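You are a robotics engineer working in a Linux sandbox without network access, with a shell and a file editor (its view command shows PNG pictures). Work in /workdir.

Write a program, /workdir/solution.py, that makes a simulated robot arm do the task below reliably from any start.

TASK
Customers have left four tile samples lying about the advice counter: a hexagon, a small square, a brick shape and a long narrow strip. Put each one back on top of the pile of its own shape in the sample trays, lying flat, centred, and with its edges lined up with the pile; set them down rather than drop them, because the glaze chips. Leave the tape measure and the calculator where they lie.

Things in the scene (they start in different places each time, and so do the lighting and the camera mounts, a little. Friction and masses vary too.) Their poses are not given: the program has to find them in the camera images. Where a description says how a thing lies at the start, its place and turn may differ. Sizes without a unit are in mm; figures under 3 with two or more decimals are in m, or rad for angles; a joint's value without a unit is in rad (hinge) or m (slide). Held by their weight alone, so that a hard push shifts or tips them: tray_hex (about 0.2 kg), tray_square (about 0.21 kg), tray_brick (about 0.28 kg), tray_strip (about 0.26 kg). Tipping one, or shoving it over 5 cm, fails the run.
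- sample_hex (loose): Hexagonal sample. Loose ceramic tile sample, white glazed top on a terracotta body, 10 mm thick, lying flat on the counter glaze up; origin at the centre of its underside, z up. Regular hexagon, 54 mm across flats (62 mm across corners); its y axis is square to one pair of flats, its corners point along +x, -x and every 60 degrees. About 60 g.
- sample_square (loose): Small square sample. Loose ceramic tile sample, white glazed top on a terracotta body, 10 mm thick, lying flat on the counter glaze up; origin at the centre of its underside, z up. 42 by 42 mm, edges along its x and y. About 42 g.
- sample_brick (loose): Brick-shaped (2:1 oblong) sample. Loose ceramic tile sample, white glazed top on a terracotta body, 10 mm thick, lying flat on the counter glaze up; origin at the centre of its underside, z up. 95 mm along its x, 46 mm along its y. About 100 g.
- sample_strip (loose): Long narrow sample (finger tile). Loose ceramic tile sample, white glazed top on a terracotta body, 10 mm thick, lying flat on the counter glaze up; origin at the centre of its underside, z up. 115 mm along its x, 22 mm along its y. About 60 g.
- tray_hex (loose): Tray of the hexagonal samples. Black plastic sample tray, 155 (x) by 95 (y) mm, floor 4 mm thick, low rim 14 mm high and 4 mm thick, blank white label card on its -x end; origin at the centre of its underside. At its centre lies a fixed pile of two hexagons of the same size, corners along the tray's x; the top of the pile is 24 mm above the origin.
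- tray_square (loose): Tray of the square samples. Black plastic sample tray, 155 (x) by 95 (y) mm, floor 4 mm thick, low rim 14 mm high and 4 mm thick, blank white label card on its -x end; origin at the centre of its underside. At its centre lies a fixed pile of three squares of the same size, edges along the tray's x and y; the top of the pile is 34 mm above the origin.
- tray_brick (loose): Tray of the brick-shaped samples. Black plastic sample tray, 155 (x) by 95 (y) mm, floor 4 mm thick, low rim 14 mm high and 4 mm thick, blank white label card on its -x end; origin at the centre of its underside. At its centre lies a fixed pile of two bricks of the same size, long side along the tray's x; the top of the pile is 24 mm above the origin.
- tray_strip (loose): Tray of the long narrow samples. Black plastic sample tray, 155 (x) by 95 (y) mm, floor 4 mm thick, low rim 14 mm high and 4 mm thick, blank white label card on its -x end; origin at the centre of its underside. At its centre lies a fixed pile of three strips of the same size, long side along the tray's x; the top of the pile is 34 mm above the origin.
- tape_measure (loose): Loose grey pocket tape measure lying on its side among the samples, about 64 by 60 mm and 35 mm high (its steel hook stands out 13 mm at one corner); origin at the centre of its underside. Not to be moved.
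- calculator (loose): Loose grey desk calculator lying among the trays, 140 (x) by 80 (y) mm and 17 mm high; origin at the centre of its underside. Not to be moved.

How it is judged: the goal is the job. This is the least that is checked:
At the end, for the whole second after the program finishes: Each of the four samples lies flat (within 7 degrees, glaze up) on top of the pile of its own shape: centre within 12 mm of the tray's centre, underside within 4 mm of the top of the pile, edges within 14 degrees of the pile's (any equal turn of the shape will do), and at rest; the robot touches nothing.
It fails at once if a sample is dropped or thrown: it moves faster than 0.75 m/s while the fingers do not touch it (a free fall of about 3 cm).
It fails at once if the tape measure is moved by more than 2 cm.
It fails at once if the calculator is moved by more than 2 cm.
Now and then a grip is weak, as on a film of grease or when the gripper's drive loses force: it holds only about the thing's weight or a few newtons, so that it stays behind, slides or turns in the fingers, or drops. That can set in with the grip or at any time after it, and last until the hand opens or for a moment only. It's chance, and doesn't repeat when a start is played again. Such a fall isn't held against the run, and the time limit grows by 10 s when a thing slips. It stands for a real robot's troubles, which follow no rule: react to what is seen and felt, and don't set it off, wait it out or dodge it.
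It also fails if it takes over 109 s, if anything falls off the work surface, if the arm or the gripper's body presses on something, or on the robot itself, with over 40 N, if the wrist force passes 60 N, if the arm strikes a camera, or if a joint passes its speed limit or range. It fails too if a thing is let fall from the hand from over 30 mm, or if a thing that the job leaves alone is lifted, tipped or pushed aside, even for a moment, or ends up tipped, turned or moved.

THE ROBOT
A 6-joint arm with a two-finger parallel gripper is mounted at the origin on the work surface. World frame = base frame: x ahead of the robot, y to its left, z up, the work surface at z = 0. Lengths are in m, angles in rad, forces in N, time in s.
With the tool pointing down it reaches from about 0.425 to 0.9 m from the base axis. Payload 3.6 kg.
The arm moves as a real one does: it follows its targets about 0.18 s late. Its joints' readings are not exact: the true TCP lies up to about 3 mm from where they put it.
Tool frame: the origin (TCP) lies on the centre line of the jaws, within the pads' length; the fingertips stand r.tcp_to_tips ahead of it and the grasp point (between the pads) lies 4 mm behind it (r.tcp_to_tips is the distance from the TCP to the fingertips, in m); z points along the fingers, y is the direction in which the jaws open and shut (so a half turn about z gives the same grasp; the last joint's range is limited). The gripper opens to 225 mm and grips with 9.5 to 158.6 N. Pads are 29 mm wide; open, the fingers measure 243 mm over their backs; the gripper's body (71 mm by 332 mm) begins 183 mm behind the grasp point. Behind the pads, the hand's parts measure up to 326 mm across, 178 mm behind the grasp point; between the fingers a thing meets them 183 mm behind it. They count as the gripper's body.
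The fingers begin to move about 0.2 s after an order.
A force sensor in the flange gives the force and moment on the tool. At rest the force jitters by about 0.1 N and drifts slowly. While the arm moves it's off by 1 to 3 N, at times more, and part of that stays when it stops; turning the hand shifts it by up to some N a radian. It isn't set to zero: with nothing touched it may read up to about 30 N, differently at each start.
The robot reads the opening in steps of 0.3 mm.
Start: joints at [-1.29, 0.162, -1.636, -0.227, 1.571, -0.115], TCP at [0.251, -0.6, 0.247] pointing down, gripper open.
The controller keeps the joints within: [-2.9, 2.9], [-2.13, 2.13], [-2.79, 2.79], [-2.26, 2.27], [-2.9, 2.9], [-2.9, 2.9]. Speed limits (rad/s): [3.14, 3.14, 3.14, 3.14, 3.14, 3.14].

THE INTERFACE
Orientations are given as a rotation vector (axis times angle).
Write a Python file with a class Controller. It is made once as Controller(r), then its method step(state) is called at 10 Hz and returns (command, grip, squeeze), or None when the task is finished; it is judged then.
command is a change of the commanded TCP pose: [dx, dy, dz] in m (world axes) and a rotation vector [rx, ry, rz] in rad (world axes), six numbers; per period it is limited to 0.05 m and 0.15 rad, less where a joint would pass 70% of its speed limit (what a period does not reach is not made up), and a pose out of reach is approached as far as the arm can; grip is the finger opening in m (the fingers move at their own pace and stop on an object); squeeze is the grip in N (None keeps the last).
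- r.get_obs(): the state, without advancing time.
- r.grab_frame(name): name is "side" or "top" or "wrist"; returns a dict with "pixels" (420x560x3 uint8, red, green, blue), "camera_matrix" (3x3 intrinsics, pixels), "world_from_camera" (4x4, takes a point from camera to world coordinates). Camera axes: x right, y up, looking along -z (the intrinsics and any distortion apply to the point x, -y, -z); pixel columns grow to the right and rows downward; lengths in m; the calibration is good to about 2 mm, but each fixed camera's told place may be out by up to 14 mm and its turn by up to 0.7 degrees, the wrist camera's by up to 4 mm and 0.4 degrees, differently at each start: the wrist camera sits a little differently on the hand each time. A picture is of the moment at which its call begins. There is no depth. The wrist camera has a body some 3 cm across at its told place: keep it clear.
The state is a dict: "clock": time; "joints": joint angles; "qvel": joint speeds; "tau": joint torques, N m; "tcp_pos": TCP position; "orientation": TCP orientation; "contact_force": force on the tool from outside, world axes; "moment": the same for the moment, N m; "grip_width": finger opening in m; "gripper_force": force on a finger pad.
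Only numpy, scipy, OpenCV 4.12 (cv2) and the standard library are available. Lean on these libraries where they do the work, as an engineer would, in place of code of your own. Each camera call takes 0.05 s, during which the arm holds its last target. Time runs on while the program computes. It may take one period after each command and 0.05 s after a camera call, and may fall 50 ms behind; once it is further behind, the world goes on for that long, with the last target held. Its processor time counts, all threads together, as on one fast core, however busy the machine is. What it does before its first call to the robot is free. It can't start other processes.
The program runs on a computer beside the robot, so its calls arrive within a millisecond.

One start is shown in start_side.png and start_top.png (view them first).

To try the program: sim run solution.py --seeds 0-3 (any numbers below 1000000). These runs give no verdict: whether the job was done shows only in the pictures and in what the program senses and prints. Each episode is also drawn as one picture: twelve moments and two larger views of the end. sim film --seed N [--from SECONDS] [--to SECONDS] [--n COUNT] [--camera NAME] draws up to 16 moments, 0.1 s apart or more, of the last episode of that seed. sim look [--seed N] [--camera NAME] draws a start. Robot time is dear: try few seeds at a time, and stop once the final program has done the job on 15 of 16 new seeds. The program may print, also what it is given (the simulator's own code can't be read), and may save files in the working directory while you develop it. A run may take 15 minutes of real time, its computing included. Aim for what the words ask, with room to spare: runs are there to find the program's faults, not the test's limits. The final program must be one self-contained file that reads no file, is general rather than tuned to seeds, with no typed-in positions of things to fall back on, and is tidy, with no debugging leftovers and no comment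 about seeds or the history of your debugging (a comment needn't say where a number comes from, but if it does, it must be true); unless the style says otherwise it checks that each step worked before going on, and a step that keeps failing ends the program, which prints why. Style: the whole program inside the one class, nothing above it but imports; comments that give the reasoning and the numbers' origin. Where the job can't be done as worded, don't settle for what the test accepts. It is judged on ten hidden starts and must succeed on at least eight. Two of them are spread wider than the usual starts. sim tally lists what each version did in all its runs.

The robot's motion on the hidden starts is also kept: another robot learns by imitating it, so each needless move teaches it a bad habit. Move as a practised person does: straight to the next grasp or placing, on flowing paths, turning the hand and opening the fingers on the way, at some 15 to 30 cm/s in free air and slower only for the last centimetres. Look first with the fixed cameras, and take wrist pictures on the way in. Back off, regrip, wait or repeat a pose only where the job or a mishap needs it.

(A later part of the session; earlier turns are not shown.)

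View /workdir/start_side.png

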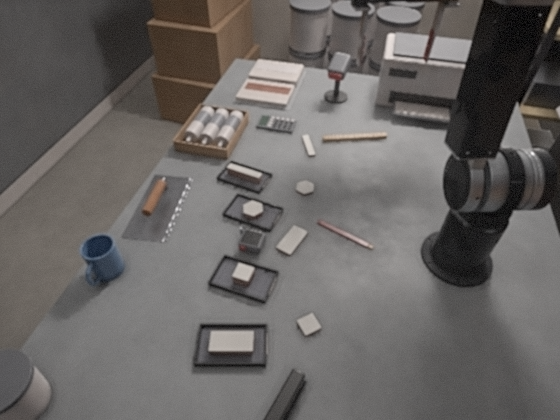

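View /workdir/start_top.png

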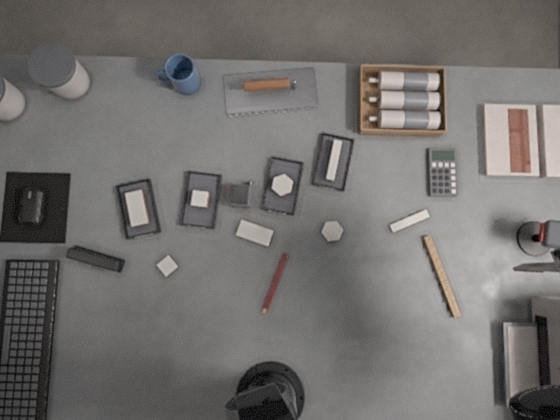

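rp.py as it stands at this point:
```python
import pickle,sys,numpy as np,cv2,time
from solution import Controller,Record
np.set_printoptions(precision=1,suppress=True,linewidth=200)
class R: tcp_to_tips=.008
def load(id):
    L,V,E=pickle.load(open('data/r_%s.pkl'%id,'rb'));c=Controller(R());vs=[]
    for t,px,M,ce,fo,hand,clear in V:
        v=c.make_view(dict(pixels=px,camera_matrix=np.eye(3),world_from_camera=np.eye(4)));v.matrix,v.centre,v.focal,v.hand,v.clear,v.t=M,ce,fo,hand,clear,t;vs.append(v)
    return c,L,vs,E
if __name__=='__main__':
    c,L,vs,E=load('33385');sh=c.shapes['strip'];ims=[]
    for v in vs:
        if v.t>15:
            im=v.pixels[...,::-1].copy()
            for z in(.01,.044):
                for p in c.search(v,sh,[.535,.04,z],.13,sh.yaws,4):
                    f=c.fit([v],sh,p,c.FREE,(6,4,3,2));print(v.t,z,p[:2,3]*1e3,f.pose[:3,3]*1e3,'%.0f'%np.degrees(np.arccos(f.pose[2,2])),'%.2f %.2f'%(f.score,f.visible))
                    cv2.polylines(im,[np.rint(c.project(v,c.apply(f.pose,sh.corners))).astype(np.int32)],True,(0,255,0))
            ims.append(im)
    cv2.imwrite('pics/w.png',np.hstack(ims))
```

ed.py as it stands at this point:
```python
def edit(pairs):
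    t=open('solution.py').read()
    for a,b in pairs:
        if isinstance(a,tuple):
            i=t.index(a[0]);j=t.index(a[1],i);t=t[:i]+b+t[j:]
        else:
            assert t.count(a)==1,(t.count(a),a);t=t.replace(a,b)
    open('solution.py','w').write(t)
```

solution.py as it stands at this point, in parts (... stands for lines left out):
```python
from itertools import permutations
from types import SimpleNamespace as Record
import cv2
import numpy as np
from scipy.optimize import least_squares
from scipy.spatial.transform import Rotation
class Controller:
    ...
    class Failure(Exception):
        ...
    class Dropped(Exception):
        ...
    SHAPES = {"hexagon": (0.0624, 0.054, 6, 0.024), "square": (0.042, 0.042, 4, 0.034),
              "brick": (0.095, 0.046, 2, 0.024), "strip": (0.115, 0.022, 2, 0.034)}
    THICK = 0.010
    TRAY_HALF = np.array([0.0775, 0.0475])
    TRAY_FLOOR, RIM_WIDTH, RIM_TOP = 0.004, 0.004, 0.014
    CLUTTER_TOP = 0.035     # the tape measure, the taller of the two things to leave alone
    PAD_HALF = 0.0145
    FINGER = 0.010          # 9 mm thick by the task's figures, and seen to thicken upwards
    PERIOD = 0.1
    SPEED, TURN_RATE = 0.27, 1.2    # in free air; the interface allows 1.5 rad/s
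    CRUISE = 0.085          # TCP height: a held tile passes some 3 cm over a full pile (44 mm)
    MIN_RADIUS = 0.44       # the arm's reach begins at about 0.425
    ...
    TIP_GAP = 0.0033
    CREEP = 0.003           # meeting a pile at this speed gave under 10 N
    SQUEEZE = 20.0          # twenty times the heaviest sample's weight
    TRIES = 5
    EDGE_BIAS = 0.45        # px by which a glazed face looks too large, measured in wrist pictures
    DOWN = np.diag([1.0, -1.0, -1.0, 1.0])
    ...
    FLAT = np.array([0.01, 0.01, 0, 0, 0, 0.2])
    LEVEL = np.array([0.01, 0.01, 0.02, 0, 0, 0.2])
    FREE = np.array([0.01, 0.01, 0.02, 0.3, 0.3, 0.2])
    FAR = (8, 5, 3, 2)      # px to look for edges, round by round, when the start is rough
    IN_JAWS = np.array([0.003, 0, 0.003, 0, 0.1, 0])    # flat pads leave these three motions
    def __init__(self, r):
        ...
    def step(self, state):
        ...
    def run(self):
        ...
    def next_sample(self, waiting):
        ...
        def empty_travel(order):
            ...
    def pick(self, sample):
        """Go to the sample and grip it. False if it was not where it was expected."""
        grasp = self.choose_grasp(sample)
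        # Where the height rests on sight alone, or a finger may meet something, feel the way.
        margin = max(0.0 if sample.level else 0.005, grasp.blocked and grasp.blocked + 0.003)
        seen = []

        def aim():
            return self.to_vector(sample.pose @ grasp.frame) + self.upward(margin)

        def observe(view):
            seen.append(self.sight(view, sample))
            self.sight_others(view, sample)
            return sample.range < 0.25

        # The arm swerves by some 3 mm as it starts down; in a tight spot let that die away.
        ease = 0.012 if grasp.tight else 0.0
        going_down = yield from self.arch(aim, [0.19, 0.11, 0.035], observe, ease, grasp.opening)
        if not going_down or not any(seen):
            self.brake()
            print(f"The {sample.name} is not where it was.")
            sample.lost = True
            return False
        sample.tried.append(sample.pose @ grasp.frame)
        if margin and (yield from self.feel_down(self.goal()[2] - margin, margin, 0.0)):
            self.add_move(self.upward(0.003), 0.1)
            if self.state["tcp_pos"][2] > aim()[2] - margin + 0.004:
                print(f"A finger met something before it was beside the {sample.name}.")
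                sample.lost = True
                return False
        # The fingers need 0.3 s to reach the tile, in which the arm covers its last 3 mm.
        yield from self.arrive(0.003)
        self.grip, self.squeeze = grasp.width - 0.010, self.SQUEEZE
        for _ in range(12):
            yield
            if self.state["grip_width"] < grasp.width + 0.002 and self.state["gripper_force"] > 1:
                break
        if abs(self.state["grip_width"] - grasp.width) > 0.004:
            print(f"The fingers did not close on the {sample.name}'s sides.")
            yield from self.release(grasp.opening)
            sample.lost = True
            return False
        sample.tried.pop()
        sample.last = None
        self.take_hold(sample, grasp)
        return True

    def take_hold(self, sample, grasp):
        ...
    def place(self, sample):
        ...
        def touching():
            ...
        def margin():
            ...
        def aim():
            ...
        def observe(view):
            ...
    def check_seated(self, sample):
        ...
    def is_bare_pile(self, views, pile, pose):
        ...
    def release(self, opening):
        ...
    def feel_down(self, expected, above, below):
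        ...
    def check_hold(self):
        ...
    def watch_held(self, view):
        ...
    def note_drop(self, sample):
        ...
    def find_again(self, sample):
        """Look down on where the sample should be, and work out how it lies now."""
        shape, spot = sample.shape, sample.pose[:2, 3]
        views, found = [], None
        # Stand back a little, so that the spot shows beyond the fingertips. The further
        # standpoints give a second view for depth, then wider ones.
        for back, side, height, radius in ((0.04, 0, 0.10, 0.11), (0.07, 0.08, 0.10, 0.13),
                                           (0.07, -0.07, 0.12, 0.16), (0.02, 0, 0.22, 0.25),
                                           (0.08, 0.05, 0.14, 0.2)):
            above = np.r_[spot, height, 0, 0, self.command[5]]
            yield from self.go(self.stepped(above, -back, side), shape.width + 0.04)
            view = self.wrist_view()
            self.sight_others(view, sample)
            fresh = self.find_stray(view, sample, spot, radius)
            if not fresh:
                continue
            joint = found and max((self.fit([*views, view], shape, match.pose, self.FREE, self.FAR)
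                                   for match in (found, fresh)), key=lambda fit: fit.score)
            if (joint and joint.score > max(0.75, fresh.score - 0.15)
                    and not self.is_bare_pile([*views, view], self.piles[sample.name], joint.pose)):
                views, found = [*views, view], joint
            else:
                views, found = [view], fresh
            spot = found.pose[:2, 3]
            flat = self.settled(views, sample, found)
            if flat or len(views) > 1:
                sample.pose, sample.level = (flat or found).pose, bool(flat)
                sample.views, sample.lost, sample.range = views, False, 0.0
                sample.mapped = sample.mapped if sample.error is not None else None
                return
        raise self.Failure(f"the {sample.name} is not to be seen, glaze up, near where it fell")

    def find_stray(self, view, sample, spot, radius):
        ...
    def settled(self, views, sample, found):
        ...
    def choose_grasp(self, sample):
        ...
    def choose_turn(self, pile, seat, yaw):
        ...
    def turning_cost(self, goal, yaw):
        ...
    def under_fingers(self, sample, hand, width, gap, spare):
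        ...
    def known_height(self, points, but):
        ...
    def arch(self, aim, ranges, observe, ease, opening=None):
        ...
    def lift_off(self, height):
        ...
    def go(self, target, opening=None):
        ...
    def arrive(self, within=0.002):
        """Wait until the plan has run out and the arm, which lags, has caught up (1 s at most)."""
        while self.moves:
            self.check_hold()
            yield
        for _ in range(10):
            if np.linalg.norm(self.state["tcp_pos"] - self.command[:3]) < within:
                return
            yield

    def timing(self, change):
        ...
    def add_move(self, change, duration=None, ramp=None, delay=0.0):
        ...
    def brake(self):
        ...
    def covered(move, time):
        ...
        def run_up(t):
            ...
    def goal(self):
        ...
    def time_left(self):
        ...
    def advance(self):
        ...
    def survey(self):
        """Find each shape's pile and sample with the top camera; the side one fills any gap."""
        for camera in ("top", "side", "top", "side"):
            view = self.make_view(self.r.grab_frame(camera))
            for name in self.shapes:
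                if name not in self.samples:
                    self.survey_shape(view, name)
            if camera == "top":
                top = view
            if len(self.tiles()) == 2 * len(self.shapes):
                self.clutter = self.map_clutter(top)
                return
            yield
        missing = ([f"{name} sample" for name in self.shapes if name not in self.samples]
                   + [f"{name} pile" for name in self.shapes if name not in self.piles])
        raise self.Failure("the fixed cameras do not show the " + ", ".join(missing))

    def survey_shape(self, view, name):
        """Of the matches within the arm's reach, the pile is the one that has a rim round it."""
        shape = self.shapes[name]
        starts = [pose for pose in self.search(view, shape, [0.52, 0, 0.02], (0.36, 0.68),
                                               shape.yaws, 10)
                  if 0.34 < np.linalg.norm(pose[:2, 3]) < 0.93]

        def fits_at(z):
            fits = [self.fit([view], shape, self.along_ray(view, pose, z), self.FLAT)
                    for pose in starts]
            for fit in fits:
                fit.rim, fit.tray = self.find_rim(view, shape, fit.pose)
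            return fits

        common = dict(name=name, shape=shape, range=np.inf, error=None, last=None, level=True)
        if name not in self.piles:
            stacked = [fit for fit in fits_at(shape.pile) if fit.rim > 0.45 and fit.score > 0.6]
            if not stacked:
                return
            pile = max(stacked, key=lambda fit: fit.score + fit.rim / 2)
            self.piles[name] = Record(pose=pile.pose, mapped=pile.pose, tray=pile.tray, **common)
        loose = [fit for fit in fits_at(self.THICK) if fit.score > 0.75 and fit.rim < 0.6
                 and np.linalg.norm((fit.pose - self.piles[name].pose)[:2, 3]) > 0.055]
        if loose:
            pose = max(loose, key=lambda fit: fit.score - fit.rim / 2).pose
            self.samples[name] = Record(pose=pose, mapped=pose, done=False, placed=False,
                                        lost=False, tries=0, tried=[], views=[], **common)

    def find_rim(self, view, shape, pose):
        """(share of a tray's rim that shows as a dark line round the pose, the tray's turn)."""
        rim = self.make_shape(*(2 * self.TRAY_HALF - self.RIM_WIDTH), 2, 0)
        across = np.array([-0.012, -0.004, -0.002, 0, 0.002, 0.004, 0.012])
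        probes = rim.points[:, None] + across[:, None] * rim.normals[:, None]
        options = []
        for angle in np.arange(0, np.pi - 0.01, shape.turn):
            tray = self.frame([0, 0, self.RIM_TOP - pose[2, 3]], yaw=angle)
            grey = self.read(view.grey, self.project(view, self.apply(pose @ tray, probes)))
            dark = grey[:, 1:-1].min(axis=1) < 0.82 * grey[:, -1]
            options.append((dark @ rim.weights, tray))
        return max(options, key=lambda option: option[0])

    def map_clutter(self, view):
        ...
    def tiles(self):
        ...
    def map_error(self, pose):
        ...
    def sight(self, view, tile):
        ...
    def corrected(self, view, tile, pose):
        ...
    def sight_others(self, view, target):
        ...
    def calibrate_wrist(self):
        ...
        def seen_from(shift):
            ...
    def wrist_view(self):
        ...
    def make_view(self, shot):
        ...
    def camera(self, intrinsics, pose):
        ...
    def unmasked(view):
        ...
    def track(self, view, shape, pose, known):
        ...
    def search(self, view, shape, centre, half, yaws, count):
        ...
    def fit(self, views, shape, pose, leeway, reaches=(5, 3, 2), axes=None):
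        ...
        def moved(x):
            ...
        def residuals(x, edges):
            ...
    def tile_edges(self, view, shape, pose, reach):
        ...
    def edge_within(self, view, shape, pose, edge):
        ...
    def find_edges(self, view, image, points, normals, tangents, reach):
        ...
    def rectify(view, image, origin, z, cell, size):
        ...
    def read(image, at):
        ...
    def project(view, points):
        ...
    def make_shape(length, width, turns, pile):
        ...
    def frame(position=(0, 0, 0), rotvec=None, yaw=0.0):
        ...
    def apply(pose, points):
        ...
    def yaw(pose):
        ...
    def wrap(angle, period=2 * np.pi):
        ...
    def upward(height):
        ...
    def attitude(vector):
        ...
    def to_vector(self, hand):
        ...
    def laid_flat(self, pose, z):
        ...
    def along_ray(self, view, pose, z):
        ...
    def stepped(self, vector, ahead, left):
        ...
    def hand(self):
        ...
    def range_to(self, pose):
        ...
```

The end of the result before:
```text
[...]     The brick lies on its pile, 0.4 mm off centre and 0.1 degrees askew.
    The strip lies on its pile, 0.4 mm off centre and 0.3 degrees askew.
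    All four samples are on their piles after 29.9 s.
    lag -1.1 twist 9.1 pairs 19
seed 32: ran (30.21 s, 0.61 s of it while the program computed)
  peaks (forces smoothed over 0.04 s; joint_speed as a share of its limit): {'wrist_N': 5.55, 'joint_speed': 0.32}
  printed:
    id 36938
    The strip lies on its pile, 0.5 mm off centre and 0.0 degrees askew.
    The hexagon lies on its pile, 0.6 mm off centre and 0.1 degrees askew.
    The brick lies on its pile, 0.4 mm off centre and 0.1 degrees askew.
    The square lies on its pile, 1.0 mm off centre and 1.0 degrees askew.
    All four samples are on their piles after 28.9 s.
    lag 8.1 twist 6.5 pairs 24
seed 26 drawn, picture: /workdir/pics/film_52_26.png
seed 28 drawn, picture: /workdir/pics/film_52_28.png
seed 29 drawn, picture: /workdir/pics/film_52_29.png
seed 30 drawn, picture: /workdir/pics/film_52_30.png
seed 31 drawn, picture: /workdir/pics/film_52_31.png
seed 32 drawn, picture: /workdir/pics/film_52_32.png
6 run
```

```bash
cd /workdir; cat > chk.py <<'E'
from rp import *
ims=[]
for id in sys.argv[1:]:
    c,L,vs,E=load(id);print(id,'cpu',sorted(round(l[5],3) for l in L)[-4:])
    for i in range(1,len(L)):
        if L[i-1][4] and not L[i][4]:
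            t=L[i][0]['clock'];v=[v for v in vs if v.t>t][0]
            e=[e for e in E if e[2]=='P' and e[0]<t];e=min(e[-12:],key=lambda e:np.linalg.norm((e[7]-v.hand)[:2,3]));sh=c.shapes[e[1]]
            f=c.fit([c.unmasked(v)],sh,e[7]@c.frame([0,0,.01]),c.FLAT)
            r,tray=c.find_rim(v,sh,f.pose);rim=c.make_shape(.155,.095,2,0)
            im=cv2.resize(v.pixels[120:360,200:366,::-1],None,fx=1.9,fy=1.9,interpolation=cv2.INTER_CUBIC)
            for q in c.project(v,c.apply(f.pose@tray,rim.points[::2])):cv2.circle(im,tuple(np.rint((q-[200,120])*1.9+.45).astype(int)),1,(0,255,0),-1)
            ims.append(im)
ims+=[ims[0]*0]*(-len(ims)%6)
cv2.imwrite('pics/w.png',np.vstack([np.hstack(ims[i:i+6]) for i in range(0,len(ims),6)]))
E
python3 chk.py 37241 38281 35162 36938; cp pics/w.png pics/w1.png; python3 an.py 37073 >/dev/null
```

View /workdir/pics/w1.png

View /workdir/pics/plot.png

```text
37241 cpu [0.062, 0.063, 0.074, 0.769]
38281 cpu [0.068, 0.071, 0.077, 0.864]
35162 cpu [0.08, 0.086, 0.118, 0.806]
36938 cpu [0.07, 0.082, 0.097, 0.814]
```

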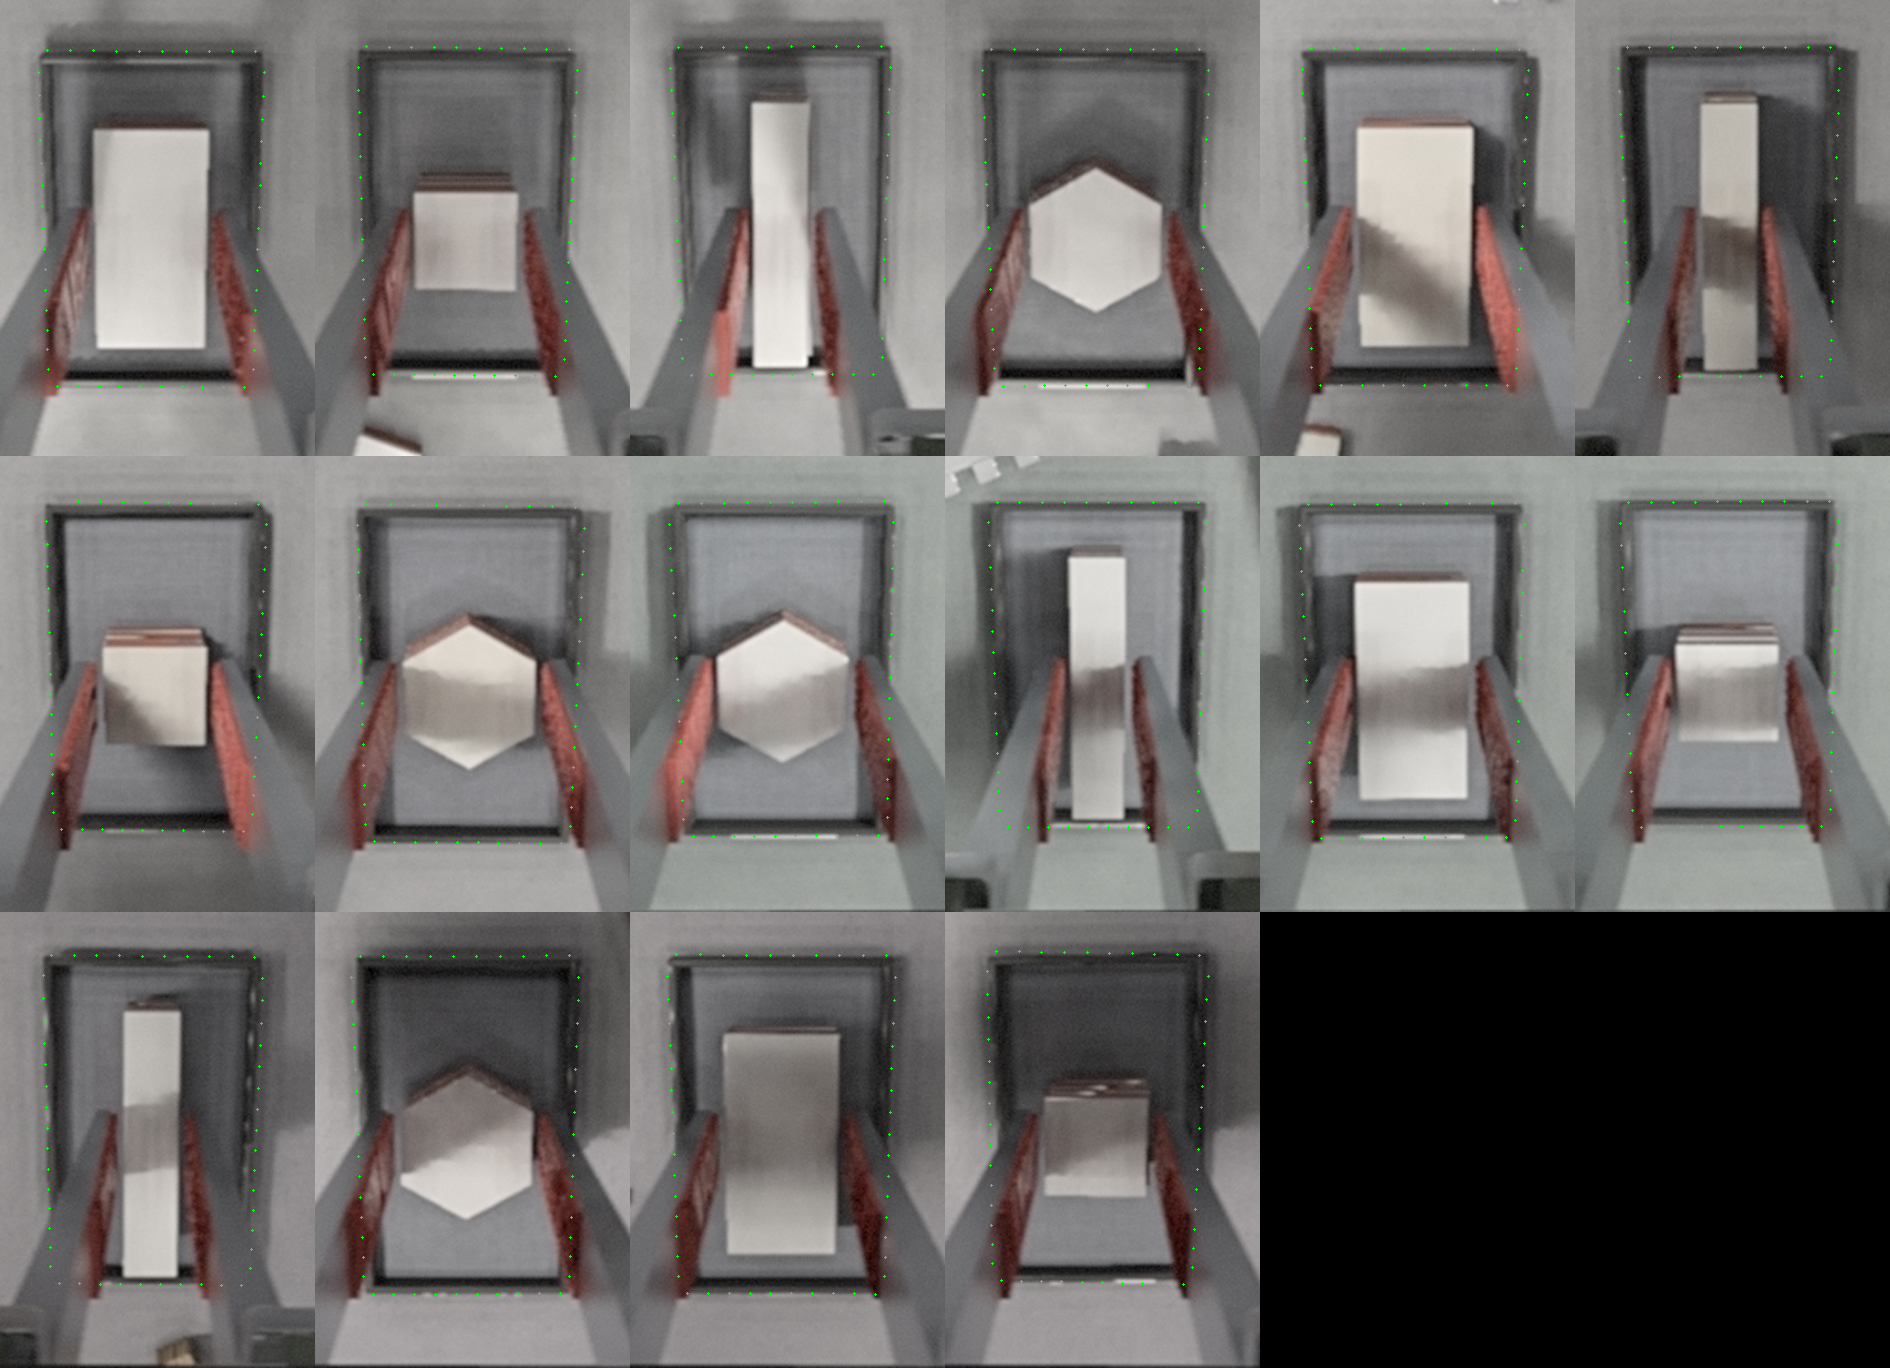

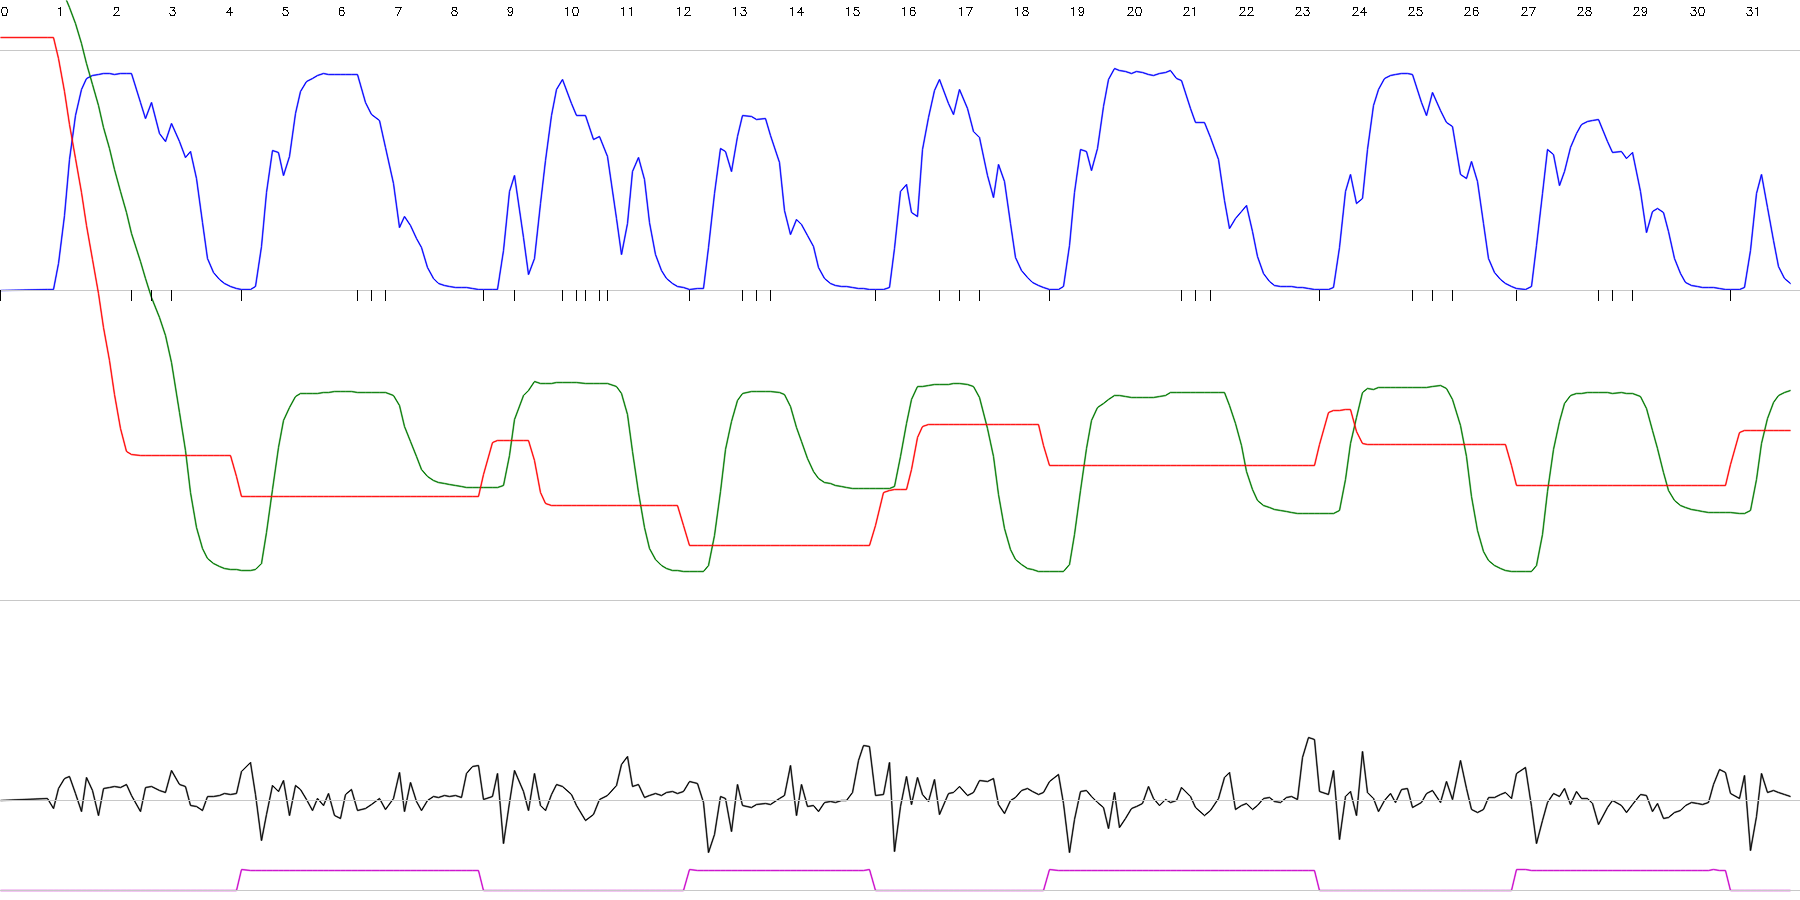

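```bash
cd /workdir; python3 - <<'E'
from ed import edit
edit([
("""            seen.append(self.sight(view, sample))
""","""            # A view too poor to measure by can still show that the tile has not moved.
            seen.append(self.sight(view, sample)
                        or self.fit([view], sample.shape, sample.pose, self.FLAT).score > 0.65)
"""),
("""            if np.linalg.norm(self.state["tcp_pos"] - self.command[:3]) < within:
                return
            yield
""","""            if np.linalg.norm(self.state["tcp_pos"] - self.command[:3]) < within:
                return
            yield
        self.command[:3] = self.state["tcp_pos"]    # out of reach: go on from where it stopped
"""),
(("""        shape, spot = sample.shape, sample.pose[:2, 3]""","""            above = np.r_[spot"""),'''        shape, views, found = sample.shape, [], None
        way_back = (sample.origin - sample.pose)[:2, 3]
        # Stand back a little, so that the spot shows beyond the fingertips. The further
        # standpoints give a second view for depth, then retrace the way that the tile came.
        for retrace, back, side, height, radius in (
                (0.0, 0.04, 0.0, 0.10, 0.11), (0.0, 0.07, 0.08, 0.10, 0.13),
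                (0.0, 0.07, -0.07, 0.12, 0.16), (0.4, 0.02, 0.0, 0.22, 0.25),
                (1.0, 0.05, 0.05, 0.14, 0.2), (1.0, 0.05, -0.05, 0.10, 0.13)):
            spot = found.pose[:2, 3] if found else sample.pose[:2, 3] + retrace * way_back
'''),
("""            spot = found.pose[:2, 3]
            flat""","""            flat"""),
("""        sample.last = None
""","""        sample.origin, sample.last = sample.pose, None
"""),
("self.survey_shape(view, name)","self.survey_shape(view, name, on_map=camera == \"top\")"),
("def survey_shape(self, view, name):","def survey_shape(self, view, name, on_map):"),
(("""        common = dict(name""","""    def find_rim"""),'''        def tile(pose, **extras):
            # mapped: its pose by the top camera; error: the wrist camera's first word on that;
            # range: from how far the wrist camera last saw it; last: that sighting, uncorrected;
            # level: it lies flat at a known height.
            return Record(name=name, shape=shape, pose=pose, mapped=pose if on_map else None,
                          error=None, range=np.inf, last=None, level=True, **extras)

        if name not in self.piles:
            stacked = [fit for fit in fits_at(shape.pile) if fit.rim > 0.45 and fit.score > 0.6]
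            if not stacked:
                return
            pile = max(stacked, key=lambda fit: fit.score + fit.rim / 2)
            self.piles[name] = tile(pile.pose, tray=pile.tray)
        # In trial pictures piles showed over 0.8 of a rim and loose samples under 0.35.
        loose = [fit for fit in fits_at(self.THICK) if fit.score > 0.7 and fit.rim < 0.6
                 and np.linalg.norm((fit.pose - self.piles[name].pose)[:2, 3]) > 0.055]
        if loose:
            pose = max(loose, key=lambda fit: fit.score - fit.rim / 2).pose
            # origin: where it was last picked up; tried: grasps that failed; placed: was done once.
            self.samples[name] = tile(pose, origin=pose, done=False, placed=False, lost=False,
                                      tries=0, tried=[], views=[])

'''),
])
E
awk 'length>100{print FILENAME": "FNR": "length}' solution.py; cat solution.py
```

```text
solution.py: 381: 101
solution.py: 807: 107
solution.py: 822: 104
solution.py: 970: 101
solution.py: 1008: 105
solution.py: 1019: 101
solution.py: 1020: 102
solution.py: 1023: 101
solution.py: 1071: 101
from itertools import permutations
from types import SimpleNamespace as Record

import cv2
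import numpy as np
from scipy.optimize import least_squares
from scipy.spatial.transform import Rotation


class Controller:
    """Puts four loose tile samples back on the piles of their own shapes.

    The top camera gives the layout, to within about 3 cm. Each trip of the hand is one arch
    (rise, cross, descend, overlapping in time), whose end is corrected on the way in by fitting
    the known outlines to wrist pictures. A sample is set down by feel and then checked by eye;
    one that slips out of the fingers is looked for and picked up again.

    Units are m, rad, s and N. A tile's pose is a 4x4 frame at the centre of its glazed face.
    The hand's pose is a 4x4 frame or, for motion, the vector (x, y, z, tilt x, tilt y, yaw).
    The job is written as generators: each `yield` lets one control period pass.
    """

    class Failure(Exception):
        """A step keeps failing, so the job ends."""

    class Dropped(Exception):
        """The sample has left the fingers."""

    # From the task: length, width, number of equal turns, height of the pile's top.
    SHAPES = {"hexagon": (0.0624, 0.054, 6, 0.024), "square": (0.042, 0.042, 4, 0.034),
              "brick": (0.095, 0.046, 2, 0.024), "strip": (0.115, 0.022, 2, 0.034)}
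    THICK = 0.010
    TRAY_HALF = np.array([0.0775, 0.0475])
    TRAY_FLOOR, RIM_WIDTH, RIM_TOP = 0.004, 0.004, 0.014
    CLUTTER_TOP = 0.035     # the tape measure, the taller of the two things to leave alone
    PAD_HALF = 0.0145
    FINGER = 0.010          # 9 mm thick by the task's figures, and seen to thicken upwards

    PERIOD = 0.1
    SPEED, TURN_RATE = 0.27, 1.2    # in free air; the interface allows 1.5 rad/s
    CRUISE = 0.085          # TCP height: a held tile passes some 3 cm over a full pile (44 mm)
    MIN_RADIUS = 0.44       # the arm's reach begins at about 0.425
    # The arm is so stiff that meeting the counter at 5 mm/s gave 60 N, so the fingertips stay
    # just over the stated 3 mm error of the TCP above the tile's underside.
    TIP_GAP = 0.0033
    CREEP = 0.003           # meeting a pile at this speed gave under 10 N
    SQUEEZE = 20.0          # twenty times the heaviest sample's weight
    TRIES = 5

    EDGE_BIAS = 0.45        # px by which a glazed face looks too large, measured in wrist pictures
    DOWN = np.diag([1.0, -1.0, -1.0, 1.0])
    # How far a fit may stray from its starting pose (x, y, z, then turns about them; 0: fixed).
    FLAT = np.array([0.01, 0.01, 0, 0, 0, 0.2])
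    LEVEL = np.array([0.01, 0.01, 0.02, 0, 0, 0.2])
    FREE = np.array([0.01, 0.01, 0.02, 0.3, 0.3, 0.2])
    FAR = (8, 5, 3, 2)      # px to look for edges, round by round, when the start is rough
    IN_JAWS = np.array([0.003, 0, 0.003, 0, 0.1, 0])    # flat pads leave these three motions

    def __init__(self, r):
        cv2.setNumThreads(1)
        self.r = r
        self.shapes = {name: self.make_shape(*size) for name, size in self.SHAPES.items()}
        self.samples, self.piles = {}, {}
        self.held = None
        self.moves, self.time = [], 0.0
        self.history = []
        self.pairs, self.lag, self.twist = [], 0.003, 0.0
        self.grip, self.squeeze = None, self.SQUEEZE
        self.job = self.run()

    def step(self, state):
        self.state = state
        self.history = [*self.history[-5:], state]
        try:
            next(self.job)
        except StopIteration:
            return None
        except self.Failure as why:
            print(f"Stopped at {state['clock']:.1f} s: {why}")
            return None
        return self.advance(), self.grip, self.squeeze

    # ------------------------------------------------------------------ the job

    def run(self):
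        self.command = self.to_vector(self.hand())
        self.velocity = np.zeros(6)
        self.grip = self.state["grip_width"]
        self.calibrate_wrist()
        yield from self.survey()
        while waiting := [s for s in self.samples.values() if not s.done]:
            sample = self.next_sample(waiting)
            if sample.lost:
                yield from self.find_again(sample)
                if self.check_seated(sample):
                    continue
            sample.tries += 1
            if sample.tries > self.TRIES:
                raise self.Failure(f"the {sample.name} is not on its pile after {self.TRIES} tries")
            try:
                if (yield from self.pick(sample)):
                    yield from self.place(sample)
            except self.Dropped:
                self.note_drop(sample)
                yield
        self.add_move(self.upward(self.CRUISE - self.goal()[2]))
        yield from self.arrive()
        print(f"All four samples are on their piles after {self.state['clock']:.1f} s.")

    def next_sample(self, waiting):
        """Mishaps first, as a stray tile may lie in the way; else the shortest empty travel."""
        strays = [s for s in waiting if s.lost or s.tries]
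        if strays:
            return min(strays, key=lambda s: (s.placed, self.range_to(s.pose)))

        def empty_travel(order):
            starts = [self.command[:2]] + [self.piles[s.name].pose[:2, 3] for s in order]
            return sum(np.linalg.norm(s.pose[:2, 3] - p) for s, p in zip(order, starts))
        return min(permutations(waiting), key=empty_travel)[0]

    def pick(self, sample):
        """Go to the sample and grip it. False if it was not where it was expected."""
        grasp = self.choose_grasp(sample)
        # Where the height rests on sight alone, or a finger may meet something, feel the way.
        margin = max(0.0 if sample.level else 0.005, grasp.blocked and grasp.blocked + 0.003)
        seen = []

        def aim():
            return self.to_vector(sample.pose @ grasp.frame) + self.upward(margin)

        def observe(view):
            # A view too poor to measure by can still show that the tile has not moved.
            seen.append(self.sight(view, sample)
                        or self.fit([view], sample.shape, sample.pose, self.FLAT).score > 0.65)
            self.sight_others(view, sample)
            return sample.range < 0.25

        # The arm swerves by some 3 mm as it starts down; in a tight spot let that die away.
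        ease = 0.012 if grasp.tight else 0.0
        going_down = yield from self.arch(aim, [0.19, 0.11, 0.035], observe, ease, grasp.opening)
        if not going_down or not any(seen):
            self.brake()
            print(f"The {sample.name} is not where it was.")
            sample.lost = True
            return False
        sample.tried.append(sample.pose @ grasp.frame)
        if margin and (yield from self.feel_down(self.goal()[2] - margin, margin, 0.0)):
            self.add_move(self.upward(0.003), 0.1)
            if self.state["tcp_pos"][2] > aim()[2] - margin + 0.004:
                print(f"A finger met something before it was beside the {sample.name}.")
                sample.lost = True
                return False
        # The fingers need 0.3 s to reach the tile, in which the arm covers its last 3 mm.
        yield from self.arrive(0.003)
        self.grip, self.squeeze = grasp.width - 0.010, self.SQUEEZE
        for _ in range(12):
            yield
            if self.state["grip_width"] < grasp.width + 0.002 and self.state["gripper_force"] > 1:
                break
        if abs(self.state["grip_width"] - grasp.width) > 0.004:
            print(f"The fingers did not close on the {sample.name}'s sides.")
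            yield from self.release(grasp.opening)
            sample.lost = True
            return False
        sample.tried.pop()
        sample.origin, sample.last = sample.pose, None
        self.take_hold(sample, grasp)
        return True

    def take_hold(self, sample, grasp):
        """Note how the sample sits in the hand: the jaws have centred it and squared it up."""
        self.command[:3] = self.state["tcp_pos"]    # at rest, so any offset between them goes
        view = self.wrist_view()
        slide = (np.linalg.inv(view.hand) @ sample.pose @ grasp.frame)[:3, 3] * [1, 0, 1]
        seat = self.frame(slide) @ np.linalg.inv(grasp.frame)
        tight = self.FLAT * 0.1
        found = self.fit([self.unmasked(view)], sample.shape, view.hand @ seat, tight, (2.5, 2))
        if found.score > 0.6:
            seat = np.linalg.inv(view.hand) @ found.pose
        self.held = Record(sample=sample, seat=seat, width=grasp.width, sure=sample.level)
        # Shut only just past the tile, so that the tips do not close far over one that slips out.
        # The pads were seen to give by 0.4 mm at 20 N and by 0.9 mm at 40 N.
        self.grip = grasp.width - 0.0022

    def place(self, sample):
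        """Carry the held sample to its pile, set it down and check how it lies."""
        pile, held = self.piles[sample.name], self.held
        turn = self.choose_turn(pile, held.seat, self.command[5])[1]

        def touching():
            return self.to_vector(pile.pose @ turn @ np.linalg.inv(held.seat))

        def margin():
            # Pile contact came within 0.5 mm of the reckoned height in trials; a tile that has
            # slid can hang lower by up to its 6 mm of overlap with the pads.
            return 0.001 if held.sure else 0.006

        def aim():
            return touching() + self.upward(margin())

        def observe(view):
            self.watch_held(view)
            self.sight(view, pile)
            self.sight_others(view, pile)
            return pile.range < 0.2

        hidden = pile.range >= 0.2 and self.range_to(pile.pose) < 0.05
        if hidden or not (yield from self.arch(aim, [0.16, 0.10, 0.05], observe, 0.005)):
            # The held tile hides the pile: stand back so that it shows ahead.
            above = np.r_[pile.pose[:2, 3], self.CRUISE, 0, 0, touching()[5]]
            yield from self.go(self.stepped(above, -0.06 - sample.shape.length / 2, 0.04))
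            if not (yield from self.arch(aim, [np.inf, 0.05], observe, 0.005)):
                raise self.Failure(f"the wrist camera cannot find the {sample.name} pile")
        yield from self.feel_down(touching()[2], margin(), 0.002 if held.sure else 0.004)
        if self.state["grip_width"] < held.width - 0.001:
            # The tips have ridden up on to the tile's edges, and would drag it as they open.
            self.add_move(self.upward(0.004), 0.1)
        self.held = None
        yield from self.release(held.width + 0.022)

        expected = self.laid_flat(self.hand() @ held.seat, pile.pose[2, 3] + self.THICK)
        view = self.unmasked(self.wrist_view())
        found = self.track(view, sample.shape, expected, known=True)
        if not found or self.is_bare_pile([view], pile, found.pose):
            # The fingers' shadow can hide an edge; it is off the tile by the top of the rise.
            self.add_move(self.upward(self.CRUISE - self.goal()[2]))
            yield from self.arrive(0.02)
            view = self.wrist_view()
            found = self.track(view, sample.shape, expected, known=True)
        sample.lost = not found or self.is_bare_pile([view], pile, found.pose)
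        sample.pose, sample.level = (found.pose if found else expected), True
        if not self.check_seated(sample):
            pile.range, pile.last = np.inf, None    # whatever went wrong may have nudged the tray

    def check_seated(self, sample):
        """Done if on top of its pile within 4 mm and 3.5 degrees: over twice the eye's error."""
        offset = np.linalg.inv(self.piles[sample.name].pose) @ sample.pose
        off_centre = np.linalg.norm(offset[:2, 3])
        askew = abs(self.wrap(self.yaw(offset), sample.shape.turn))
        on_top = not sample.lost and sample.level and abs(offset[2, 3] - self.THICK) < 0.002
        sample.done = on_top and off_centre < 0.004 and askew < np.radians(3.5)
        sample.placed |= sample.done
        if on_top:
            print(f"The {sample.name} lies on its pile, {off_centre * 1000:.1f} mm off centre and "
                  f"{np.degrees(askew):.1f} degrees askew.")
        return sample.done

    def is_bare_pile(self, views, pile, pose):
        """Whether a match is the pile itself, which must not be gripped: the tray would come too.

        Nothing else can lie level at its height so near its place. Height is told by size, which
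        was good to 4 mm in trials; a sample on the pile is 10 mm higher.
        """
        if np.linalg.norm((pose - pile.pose)[:2, 3]) > 0.03 or pose[2, 2] < np.cos(0.2):
            return False
        sized = self.fit(views, pile.shape, self.laid_flat(pose, pose[2, 3]), self.LEVEL)
        return sized.score > 0.6 and -0.007 < (sized.pose - pile.pose)[2, 3] < self.THICK / 2

    def release(self, opening):
        """Open the fingers until they are clear of the tile (1 s at most)."""
        self.grip = opening
        for _ in range(10):
            yield
            if self.state["grip_width"] > opening - 0.015 and self.state["gripper_force"] < 1:
                return

    def feel_down(self, expected, above, below):
        """Creep from `above` the expected height to `below` it; True if stopped by contact."""
        creeping = False
        for _ in range(160):
            if not creeping and self.time_left() < 0.15:
                creeping = True
                depth = self.goal()[2] - (expected - below)
                self.add_move(self.upward(-depth), depth / self.CREEP + 0.1, ramp=0.1)
            self.check_hold()
            height = self.state["tcp_pos"][2] - expected
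            # The sensor drifts, so only a rise counts. It is off by up to 3 N while the arm
            # moves fast, and by some 0.3 N while it creeps.
            *before, now = (state["contact_force"][2] for state in self.history)
            push = now - np.median(before)
            if push > (1.3 if height < above + 0.0005 else 6.0):
                # The target is ahead of the arm: take it back to where the arm has stopped.
                self.moves.clear()
                self.add_move(self.upward(self.state["tcp_pos"][2] - self.command[2]), 0.1)
                return True
            if creeping and not self.moves and height < 0.001 - below:
                break
            yield
        return False

    # ------------------------------------------------------------------ slips

    def check_hold(self):
        """Fingers that have closed in and feel nothing have lost the tile."""
        if self.held:
            force = self.state["gripper_force"]
            if self.state["grip_width"] < self.held.width - 0.0013 and force < 2:
                raise self.Dropped
            if force < 0.7 * self.SQUEEZE:
                self.squeeze = 2 * self.SQUEEZE     # the grip is fading: ask for more
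< truncated lines 310-811 >
..."] @ np.linalg.inv(self.told_mount)
        view = self.make_view({**shot, "world_from_camera": hand @ self.mount})
        view.hand = hand
        then, now = self.history[-2:]
        took = now["clock"] - then["clock"]
        turned = Rotation.from_rotvec(now["orientation"]) * Rotation.from_rotvec(then["orientation"]).inv()
        view.velocity = (now["tcp_pos"] - then["tcp_pos"])[:2] / took
        view.spin = turned.as_rotvec()[2] / took
        # A pixel is about 1 mm here, and edges stray by about half of the blur's lag.
        view.play += 500 * max(self.lag, 0) * (np.linalg.norm(view.velocity) + 0.1 * abs(view.spin))
        view.clear[325:] = 0    # the gripper's body fills the rows below
        half = self.state["grip_width"] / 2
        # In the pictures a finger thickens from 9 mm at its tip to some 24 mm at its root.
        solids = [[[x, sign * (half + y), z] for x in (-self.PAD_HALF, self.PAD_HALF)
                   for z, back in ((self.r.tcp_to_tips, 0.009), (-0.18, 0.024)) for y in (0, back)]
                  for sign in (-1, 1)]
        if self.held:
            corners = self.held.sample.shape.corners
            solids.append(self.apply(self.held.seat, np.r_[corners, corners - [0, 0, self.THICK]]))
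        for solid in solids:
            hull = cv2.convexHull(np.rint(self.project(view, self.apply(hand, solid))).astype(np.int32))
            cv2.fillConvexPoly(view.clear, hull, 0)
            cv2.polylines(view.clear, [hull], True, 0, 6)
        return view

    def make_view(self, shot):
        view = self.camera(shot["camera_matrix"], shot["world_from_camera"])
        view.pixels = shot["pixels"]
        # Leaving out red sets the white glaze off best from the terracotta sides.
        green_blue = cv2.transform(view.pixels.astype(np.float32), np.array([[0, 0.5, 0.5]]))
        view.grey = cv2.GaussianBlur(green_blue, (0, 0), 0.6)
        view.clear = np.zeros(view.grey.shape, np.uint8)
        view.clear[3:-3, 3:-3] = 1
        view.play = 0.85    # px by which a true edge may miss the fitted outline
        return view

    def camera(self, intrinsics, pose):
        return Record(matrix=intrinsics @ np.linalg.inv(pose @ self.DOWN)[:3], centre=pose[:3, 3],
                      focal=intrinsics[0, 0])

    @staticmethod
    def unmasked(view):
        """The same picture, for looking at a tile that lies between the fingers."""
        return Record(**{**vars(view), "clear": np.ones_like(view.clear)})

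    def track(self, view, shape, pose, known):
        """Fit of a flat tile near its expected pose, or None.

        With a side hidden, the rim of a tray can pass for a tile's edge. So several starts
        compete, and the less of the outline shows, the better it must fit (in trials true part
        views scored over 0.9). A `known` pose is overruled by a whole outline only.
        """
        expected = self.project(view, self.apply(pose, shape.points))
        if self.read(view.clear, expected[None])[0] @ shape.weights < 0.4:
            return None
        # The fixed camera may be out by 14 mm and by 0.7 degrees at 1.2 m: 3 cm in all.
        yaws = self.yaw(pose) + np.array([0, -0.05, 0.05])
        fits = [self.fit([view], shape, start, self.FLAT)
                for start in [pose, *self.search(view, shape, pose[:3, 3], 0.034, yaws, 2)]]
        needed = [0.4, 0.9, 0.9] if known else [0.6] * 3
        usable = [fit for fit, share in zip(fits, needed) if fit.pinned and fit.visible > share]
        best = max(usable, key=lambda fit: fit.score, default=None)
        if best and best.score > np.interp(best.visible, [0.8, 0.95], [0.88, 0.75]):
            return best
        return None

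    def search(self, view, shape, centre, half, yaws, count):
        """The `count` best flat poses about a centre, by the fall in brightness across each side.

        Relative falls are used, and capped, so that shade, glare and black rims change little;
        a bright inside counts too, which sets a tile above the floor of a tray.
        """
        cell = max(0.002, (view.centre[2] - centre[2]) / view.focal)
        nx, ny = 2 * np.ceil(np.broadcast_to(half, 2) / cell).astype(int) + 1
        border = int(shape.length * 0.56 / cell) + 2
        first = np.array(centre[:2]) - np.array([nx - 1, ny - 1]) / 2 * cell
        grid = (first - border * cell, centre[2], cell, (nx + 2 * border, ny + 2 * border))
        plan = np.log(self.rectify(view, view.grey, *grid) + 10)
        gx, gy = (cv2.Sobel(plan, cv2.CV_32F, dx, 1 - dx, scale=0.25) for dx in (1, 0))
        hidden = self.rectify(view, view.clear, *grid) == 0
        plan[hidden] = plan.max() - 0.2
        best, best_yaw = np.zeros((ny, nx), np.float32), np.zeros((ny, nx), np.float32)
        for yaw in yaws:
            turn = self.frame(yaw=yaw)
            probes = np.rint(self.apply(turn, shape.probes)[..., :2] / cell).astype(int) + border
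            total = np.zeros_like(best)
            for x, y in border + (probes[:, ::2] - border).reshape(-1, 2) * 3 // 4:
                total += plan[y:y + ny, x:x + nx]
            total *= 0.2
            for (ax, ay, _), side in zip(self.apply(turn, shape.side_normals), probes):
                fall = cv2.addWeighted(gx, -ax, gy, -ay, 0)
                np.copyto(fall, 0.1, where=hidden)      # neither for nor against
                fall = cv2.blur(np.clip(fall, 0, 0.2, out=fall), (2, 2))
                for x, y in side:
                    total += fall[y:y + ny, x:x + nx]
            best_yaw[total > best] = yaw
            np.maximum(best, total, out=best)
        poses = []
        for _ in range(count):
            _, peak, _, (x, y) = cv2.minMaxLoc(best)
            if peak <= 0:
                break
            poses.append(self.frame([*(first + np.array([x, y]) * cell), centre[2]],
                                    yaw=float(best_yaw[y, x])))
            cv2.circle(best, (x, y), int(0.01 / cell), 0, -1)
        return poses

    def fit(self, views, shape, pose, leeway, reaches=(5, 3, 2), axes=None):
        """Fit a tile's outline to the edges in the pictures, looking `reaches` px either side.

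        `leeway` applies along `axes` (the tile's own by default). The score is the share of the
        visible outline that has an edge on it; `pinned` says that these edges fix both x and y.
        """
        free = leeway > 0
        pivot = self.frame(pose[:3, 3])
        pivot[:3, :3] = pose[:3, :3] if axes is None else axes
        from_pivot = np.linalg.inv(pivot) @ pose

        def moved(x):
            change = np.zeros(6)
            change[free] = x * leeway[free]
            return pivot @ self.frame(change[:3], change[3:]) @ from_pivot

        def residuals(x, edges):
            points = self.apply(moved(x), shape.points)
            misses = [(np.sum((self.project(view, points) - edge.at) * edge.normals, 1)
                       + self.EDGE_BIAS)[edge.good] for view, edge in zip(views, edges)]
            return np.concatenate([*misses, x])

        x = np.zeros(free.sum())
        for reach in reaches:
            edges = [self.tile_edges(view, shape, moved(x), reach) for view in views]
            x = least_squares(residuals, x, args=(edges,), loss="soft_l1", f_scale=0.4,
                              max_nfev=5).x
        scores, visible = [], []
        for view in views:
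            edge = self.tile_edges(view, shape, moved(x), 2)
            agree = edge.good * np.exp(-0.5 * ((edge.offset - self.EDGE_BIAS) / view.play) ** 2)
            agree[self.edge_within(view, shape, moved(x), edge)] = 0
            visible.append(edge.visible @ shape.weights)
            scores.append(agree @ shape.weights / max(visible[-1], 0.3))
        spread = np.linalg.eigvalsh((edge.normals.T * agree) @ edge.normals)
        return Record(pose=moved(x), score=np.mean(scores), visible=min(visible),
                      pinned=spread[0] > 3)

    def tile_edges(self, view, shape, pose, reach):
        turn = pose[:3, :3].T
        edge = self.find_edges(view, view.grey, self.apply(pose, shape.points),
                               shape.normals @ turn, shape.tangents @ turn, reach)
        edge.visible = self.read(view.clear, edge.at[None])[0] > 0
        # A tile's edge stands clear of the noise and has glaze inside it, if shaded to half.
        edge.good = (edge.visible & (edge.fall > 0.05 * edge.level)
                     & (edge.level > 0.5 * np.percentile(edge.level, 80)))
        return edge

    def edge_within(self, view, shape, pose, edge):
        """Outline points with another sharp edge up to 2 cm inside: a rim beyond the tile."""
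        inward = shape.points[:, None] - np.arange(4, 20)[:, None] * 0.001 * shape.normals[:, None]
        at = self.project(view, self.apply(pose, inward))
        grey, clear = self.read(view.grey, at), self.read(view.clear, at)
        rise = ((grey[:, 2:] - grey[:, :-2]) * clear[:, :-2]).max(axis=1)
        return rise > np.maximum(0.6 * edge.fall, 0.22 * grey.max(axis=1))

    def find_edges(self, view, image, points, normals, tangents, reach):
        """For each point of an outline, the steepest outward fall of the image within reach."""
        at = self.project(view, points)
        along = self.project(view, points + 0.001 * tangents) - at
        out = along[:, ::-1] * [-1, 1] / np.linalg.norm(along, axis=1, keepdims=True)
        out *= np.sign(np.sum(out * (self.project(view, points + 0.001 * normals) - at), 1))[:, None]
        steps = np.arange(-reach - 1.5, reach + 1.6, 0.5)
        profile = self.read(image, at[:, None] + steps[:, None] * out[:, None])
        fall, steps = profile[:, :-4] - profile[:, 4:], steps[2:-2]
        # Of two like edges take the nearer; a parabola then places it between the steps.
        peak = np.argmax(fall[:, 1:-1] * (1 - 0.4 * (steps[1:-1] / reach) ** 2), axis=1) + 1
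        rows = np.arange(len(peak))
        before, top, after = (fall[rows, peak + k] for k in (-1, 0, 1))
        vertex = 0.5 * (after - before) / np.maximum(2 * top - before - after, 1e-3)
        offset = steps[peak] + 0.5 * np.clip(vertex, -1, 1)
        return Record(at=at + offset[:, None] * out, normals=out, offset=offset, fall=top,
                      level=profile[rows, peak])

    @staticmethod
    def rectify(view, image, origin, z, cell, size):
        """The picture redrawn as a plan of the level plane at height z (columns x, rows y)."""
        plane = np.array([[cell, 0, origin[0]], [0, cell, origin[1]], [0, 0, z], [0, 0, 1]])
        return cv2.warpPerspective(image, view.matrix @ plane, tuple(map(int, size)),
                                   flags=cv2.INTER_LINEAR | cv2.WARP_INVERSE_MAP)

    @staticmethod
    def read(image, at):
        return cv2.remap(image, at.astype(np.float32), None, cv2.INTER_LINEAR)

    @staticmethod
    def project(view, points):
        seen = points @ view.matrix[:, :3].T + view.matrix[:, 3]
        return seen[..., :2] / seen[..., 2:]

    # ------------------------------------------------------------------ geometry

    @staticmethod
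    def make_shape(length, width, turns, pile):
        """An outline, with points every 5 mm for fitting and six to a side for searching."""
        if turns == 6:
            angles = np.arange(6) * np.pi / 3
            corners = np.c_[np.cos(angles), np.sin(angles), np.zeros(6)] * length / 2
        else:
            corners = np.array([[1, -1, 0], [1, 1, 0], [-1, 1, 0], [-1, -1, 0]]) * [length, width, 0] / 2
        sides = np.roll(corners, -1, axis=0) - corners
        lengths = np.linalg.norm(sides, axis=1)
        tangents = sides / lengths[:, None]
        normals = np.cross(tangents, [0, 0, 1])
        counts = np.maximum(5, lengths / 0.005).astype(int)
        points = [corner + np.linspace(0.004, size - 0.004, count)[:, None] * tangent
                  for corner, size, count, tangent in zip(corners, lengths, counts, tangents)]
        turn = 2 * np.pi / turns
        return Record(length=length, width=width, turn=turn, pile=pile, corners=corners,
                      side_normals=normals, side_lengths=lengths, points=np.vstack(points),
                      normals=np.repeat(normals, counts, 0), tangents=np.repeat(tangents, counts, 0),
                      face=np.vstack([corners * 0.15, *(np.vstack(points) * s for s in (0.5, 0.85))]),
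                      # Sides count alike, however short, or a ruler would pass for the strip.
                      weights=np.repeat(1 / counts / len(counts), counts),
                      probes=corners[:, None] + np.linspace(0.15, 0.85, 6)[:, None] * sides[:, None],
                      # From one trial turn to the next the corners move by 4 mm.
                      yaws=np.arange(0, turn, 0.008 / length))

    @staticmethod
    def frame(position=(0, 0, 0), rotvec=None, yaw=0.0):
        pose = np.eye(4)
        pose[:3, :3] = cv2.Rodrigues(np.array([0, 0, yaw] if rotvec is None else rotvec, float))[0]
        pose[:3, 3] = position
        return pose

    @staticmethod
    def apply(pose, points):
        return np.asarray(points) @ pose[:3, :3].T + pose[:3, 3]

    @staticmethod
    def yaw(pose):
        return np.arctan2(pose[1, 0] - pose[0, 1], pose[0, 0] + pose[1, 1])

    @staticmethod
    def wrap(angle, period=2 * np.pi):
        return (angle + period / 2) % period - period / 2

    @staticmethod
    def upward(height):
        return np.array([0, 0, height, 0, 0, 0], float)

    @staticmethod
    def attitude(vector):
        return Rotation.from_rotvec([*vector[3:5], 0]) * Rotation.from_rotvec([0, 0, vector[5]])

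    def to_vector(self, hand):
        """A hand frame as a vector, its yaw within half a turn of the bearing from the base."""
        upright = hand @ self.DOWN
        bearing = np.arctan2(hand[1, 3], hand[0, 3])
        yaw = bearing + self.wrap(self.yaw(upright) - bearing)
        tilt = Rotation.from_matrix((upright @ self.frame(yaw=-yaw))[:3, :3]).as_rotvec()
        return np.r_[hand[:3, 3], tilt[:2], yaw]

    def laid_flat(self, pose, z):
        return self.frame([*pose[:2, 3], z], yaw=self.yaw(pose))

    def along_ray(self, view, pose, z):
        """The flat pose at height z that the camera would see at the same spot."""
        ray = pose[:3, 3] - view.centre
        return self.frame(view.centre + ray * (z - view.centre[2]) / ray[2], yaw=self.yaw(pose))

    def stepped(self, vector, ahead, left):
        """A hand pose shifted along its own x (up in the wrist picture) and across, within reach."""
        moved = vector + np.r_[self.apply(self.frame(yaw=vector[5]), [ahead, left, 0]), 0, 0, 0]
        moved[:2] *= max(1.0, self.MIN_RADIUS / np.linalg.norm(moved[:2]))
        return moved

    def hand(self):
        return self.frame(self.state["tcp_pos"], self.state["orientation"])

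    def range_to(self, pose):
        return np.linalg.norm(pose[:2, 3] - self.state["tcp_pos"][:2])
```

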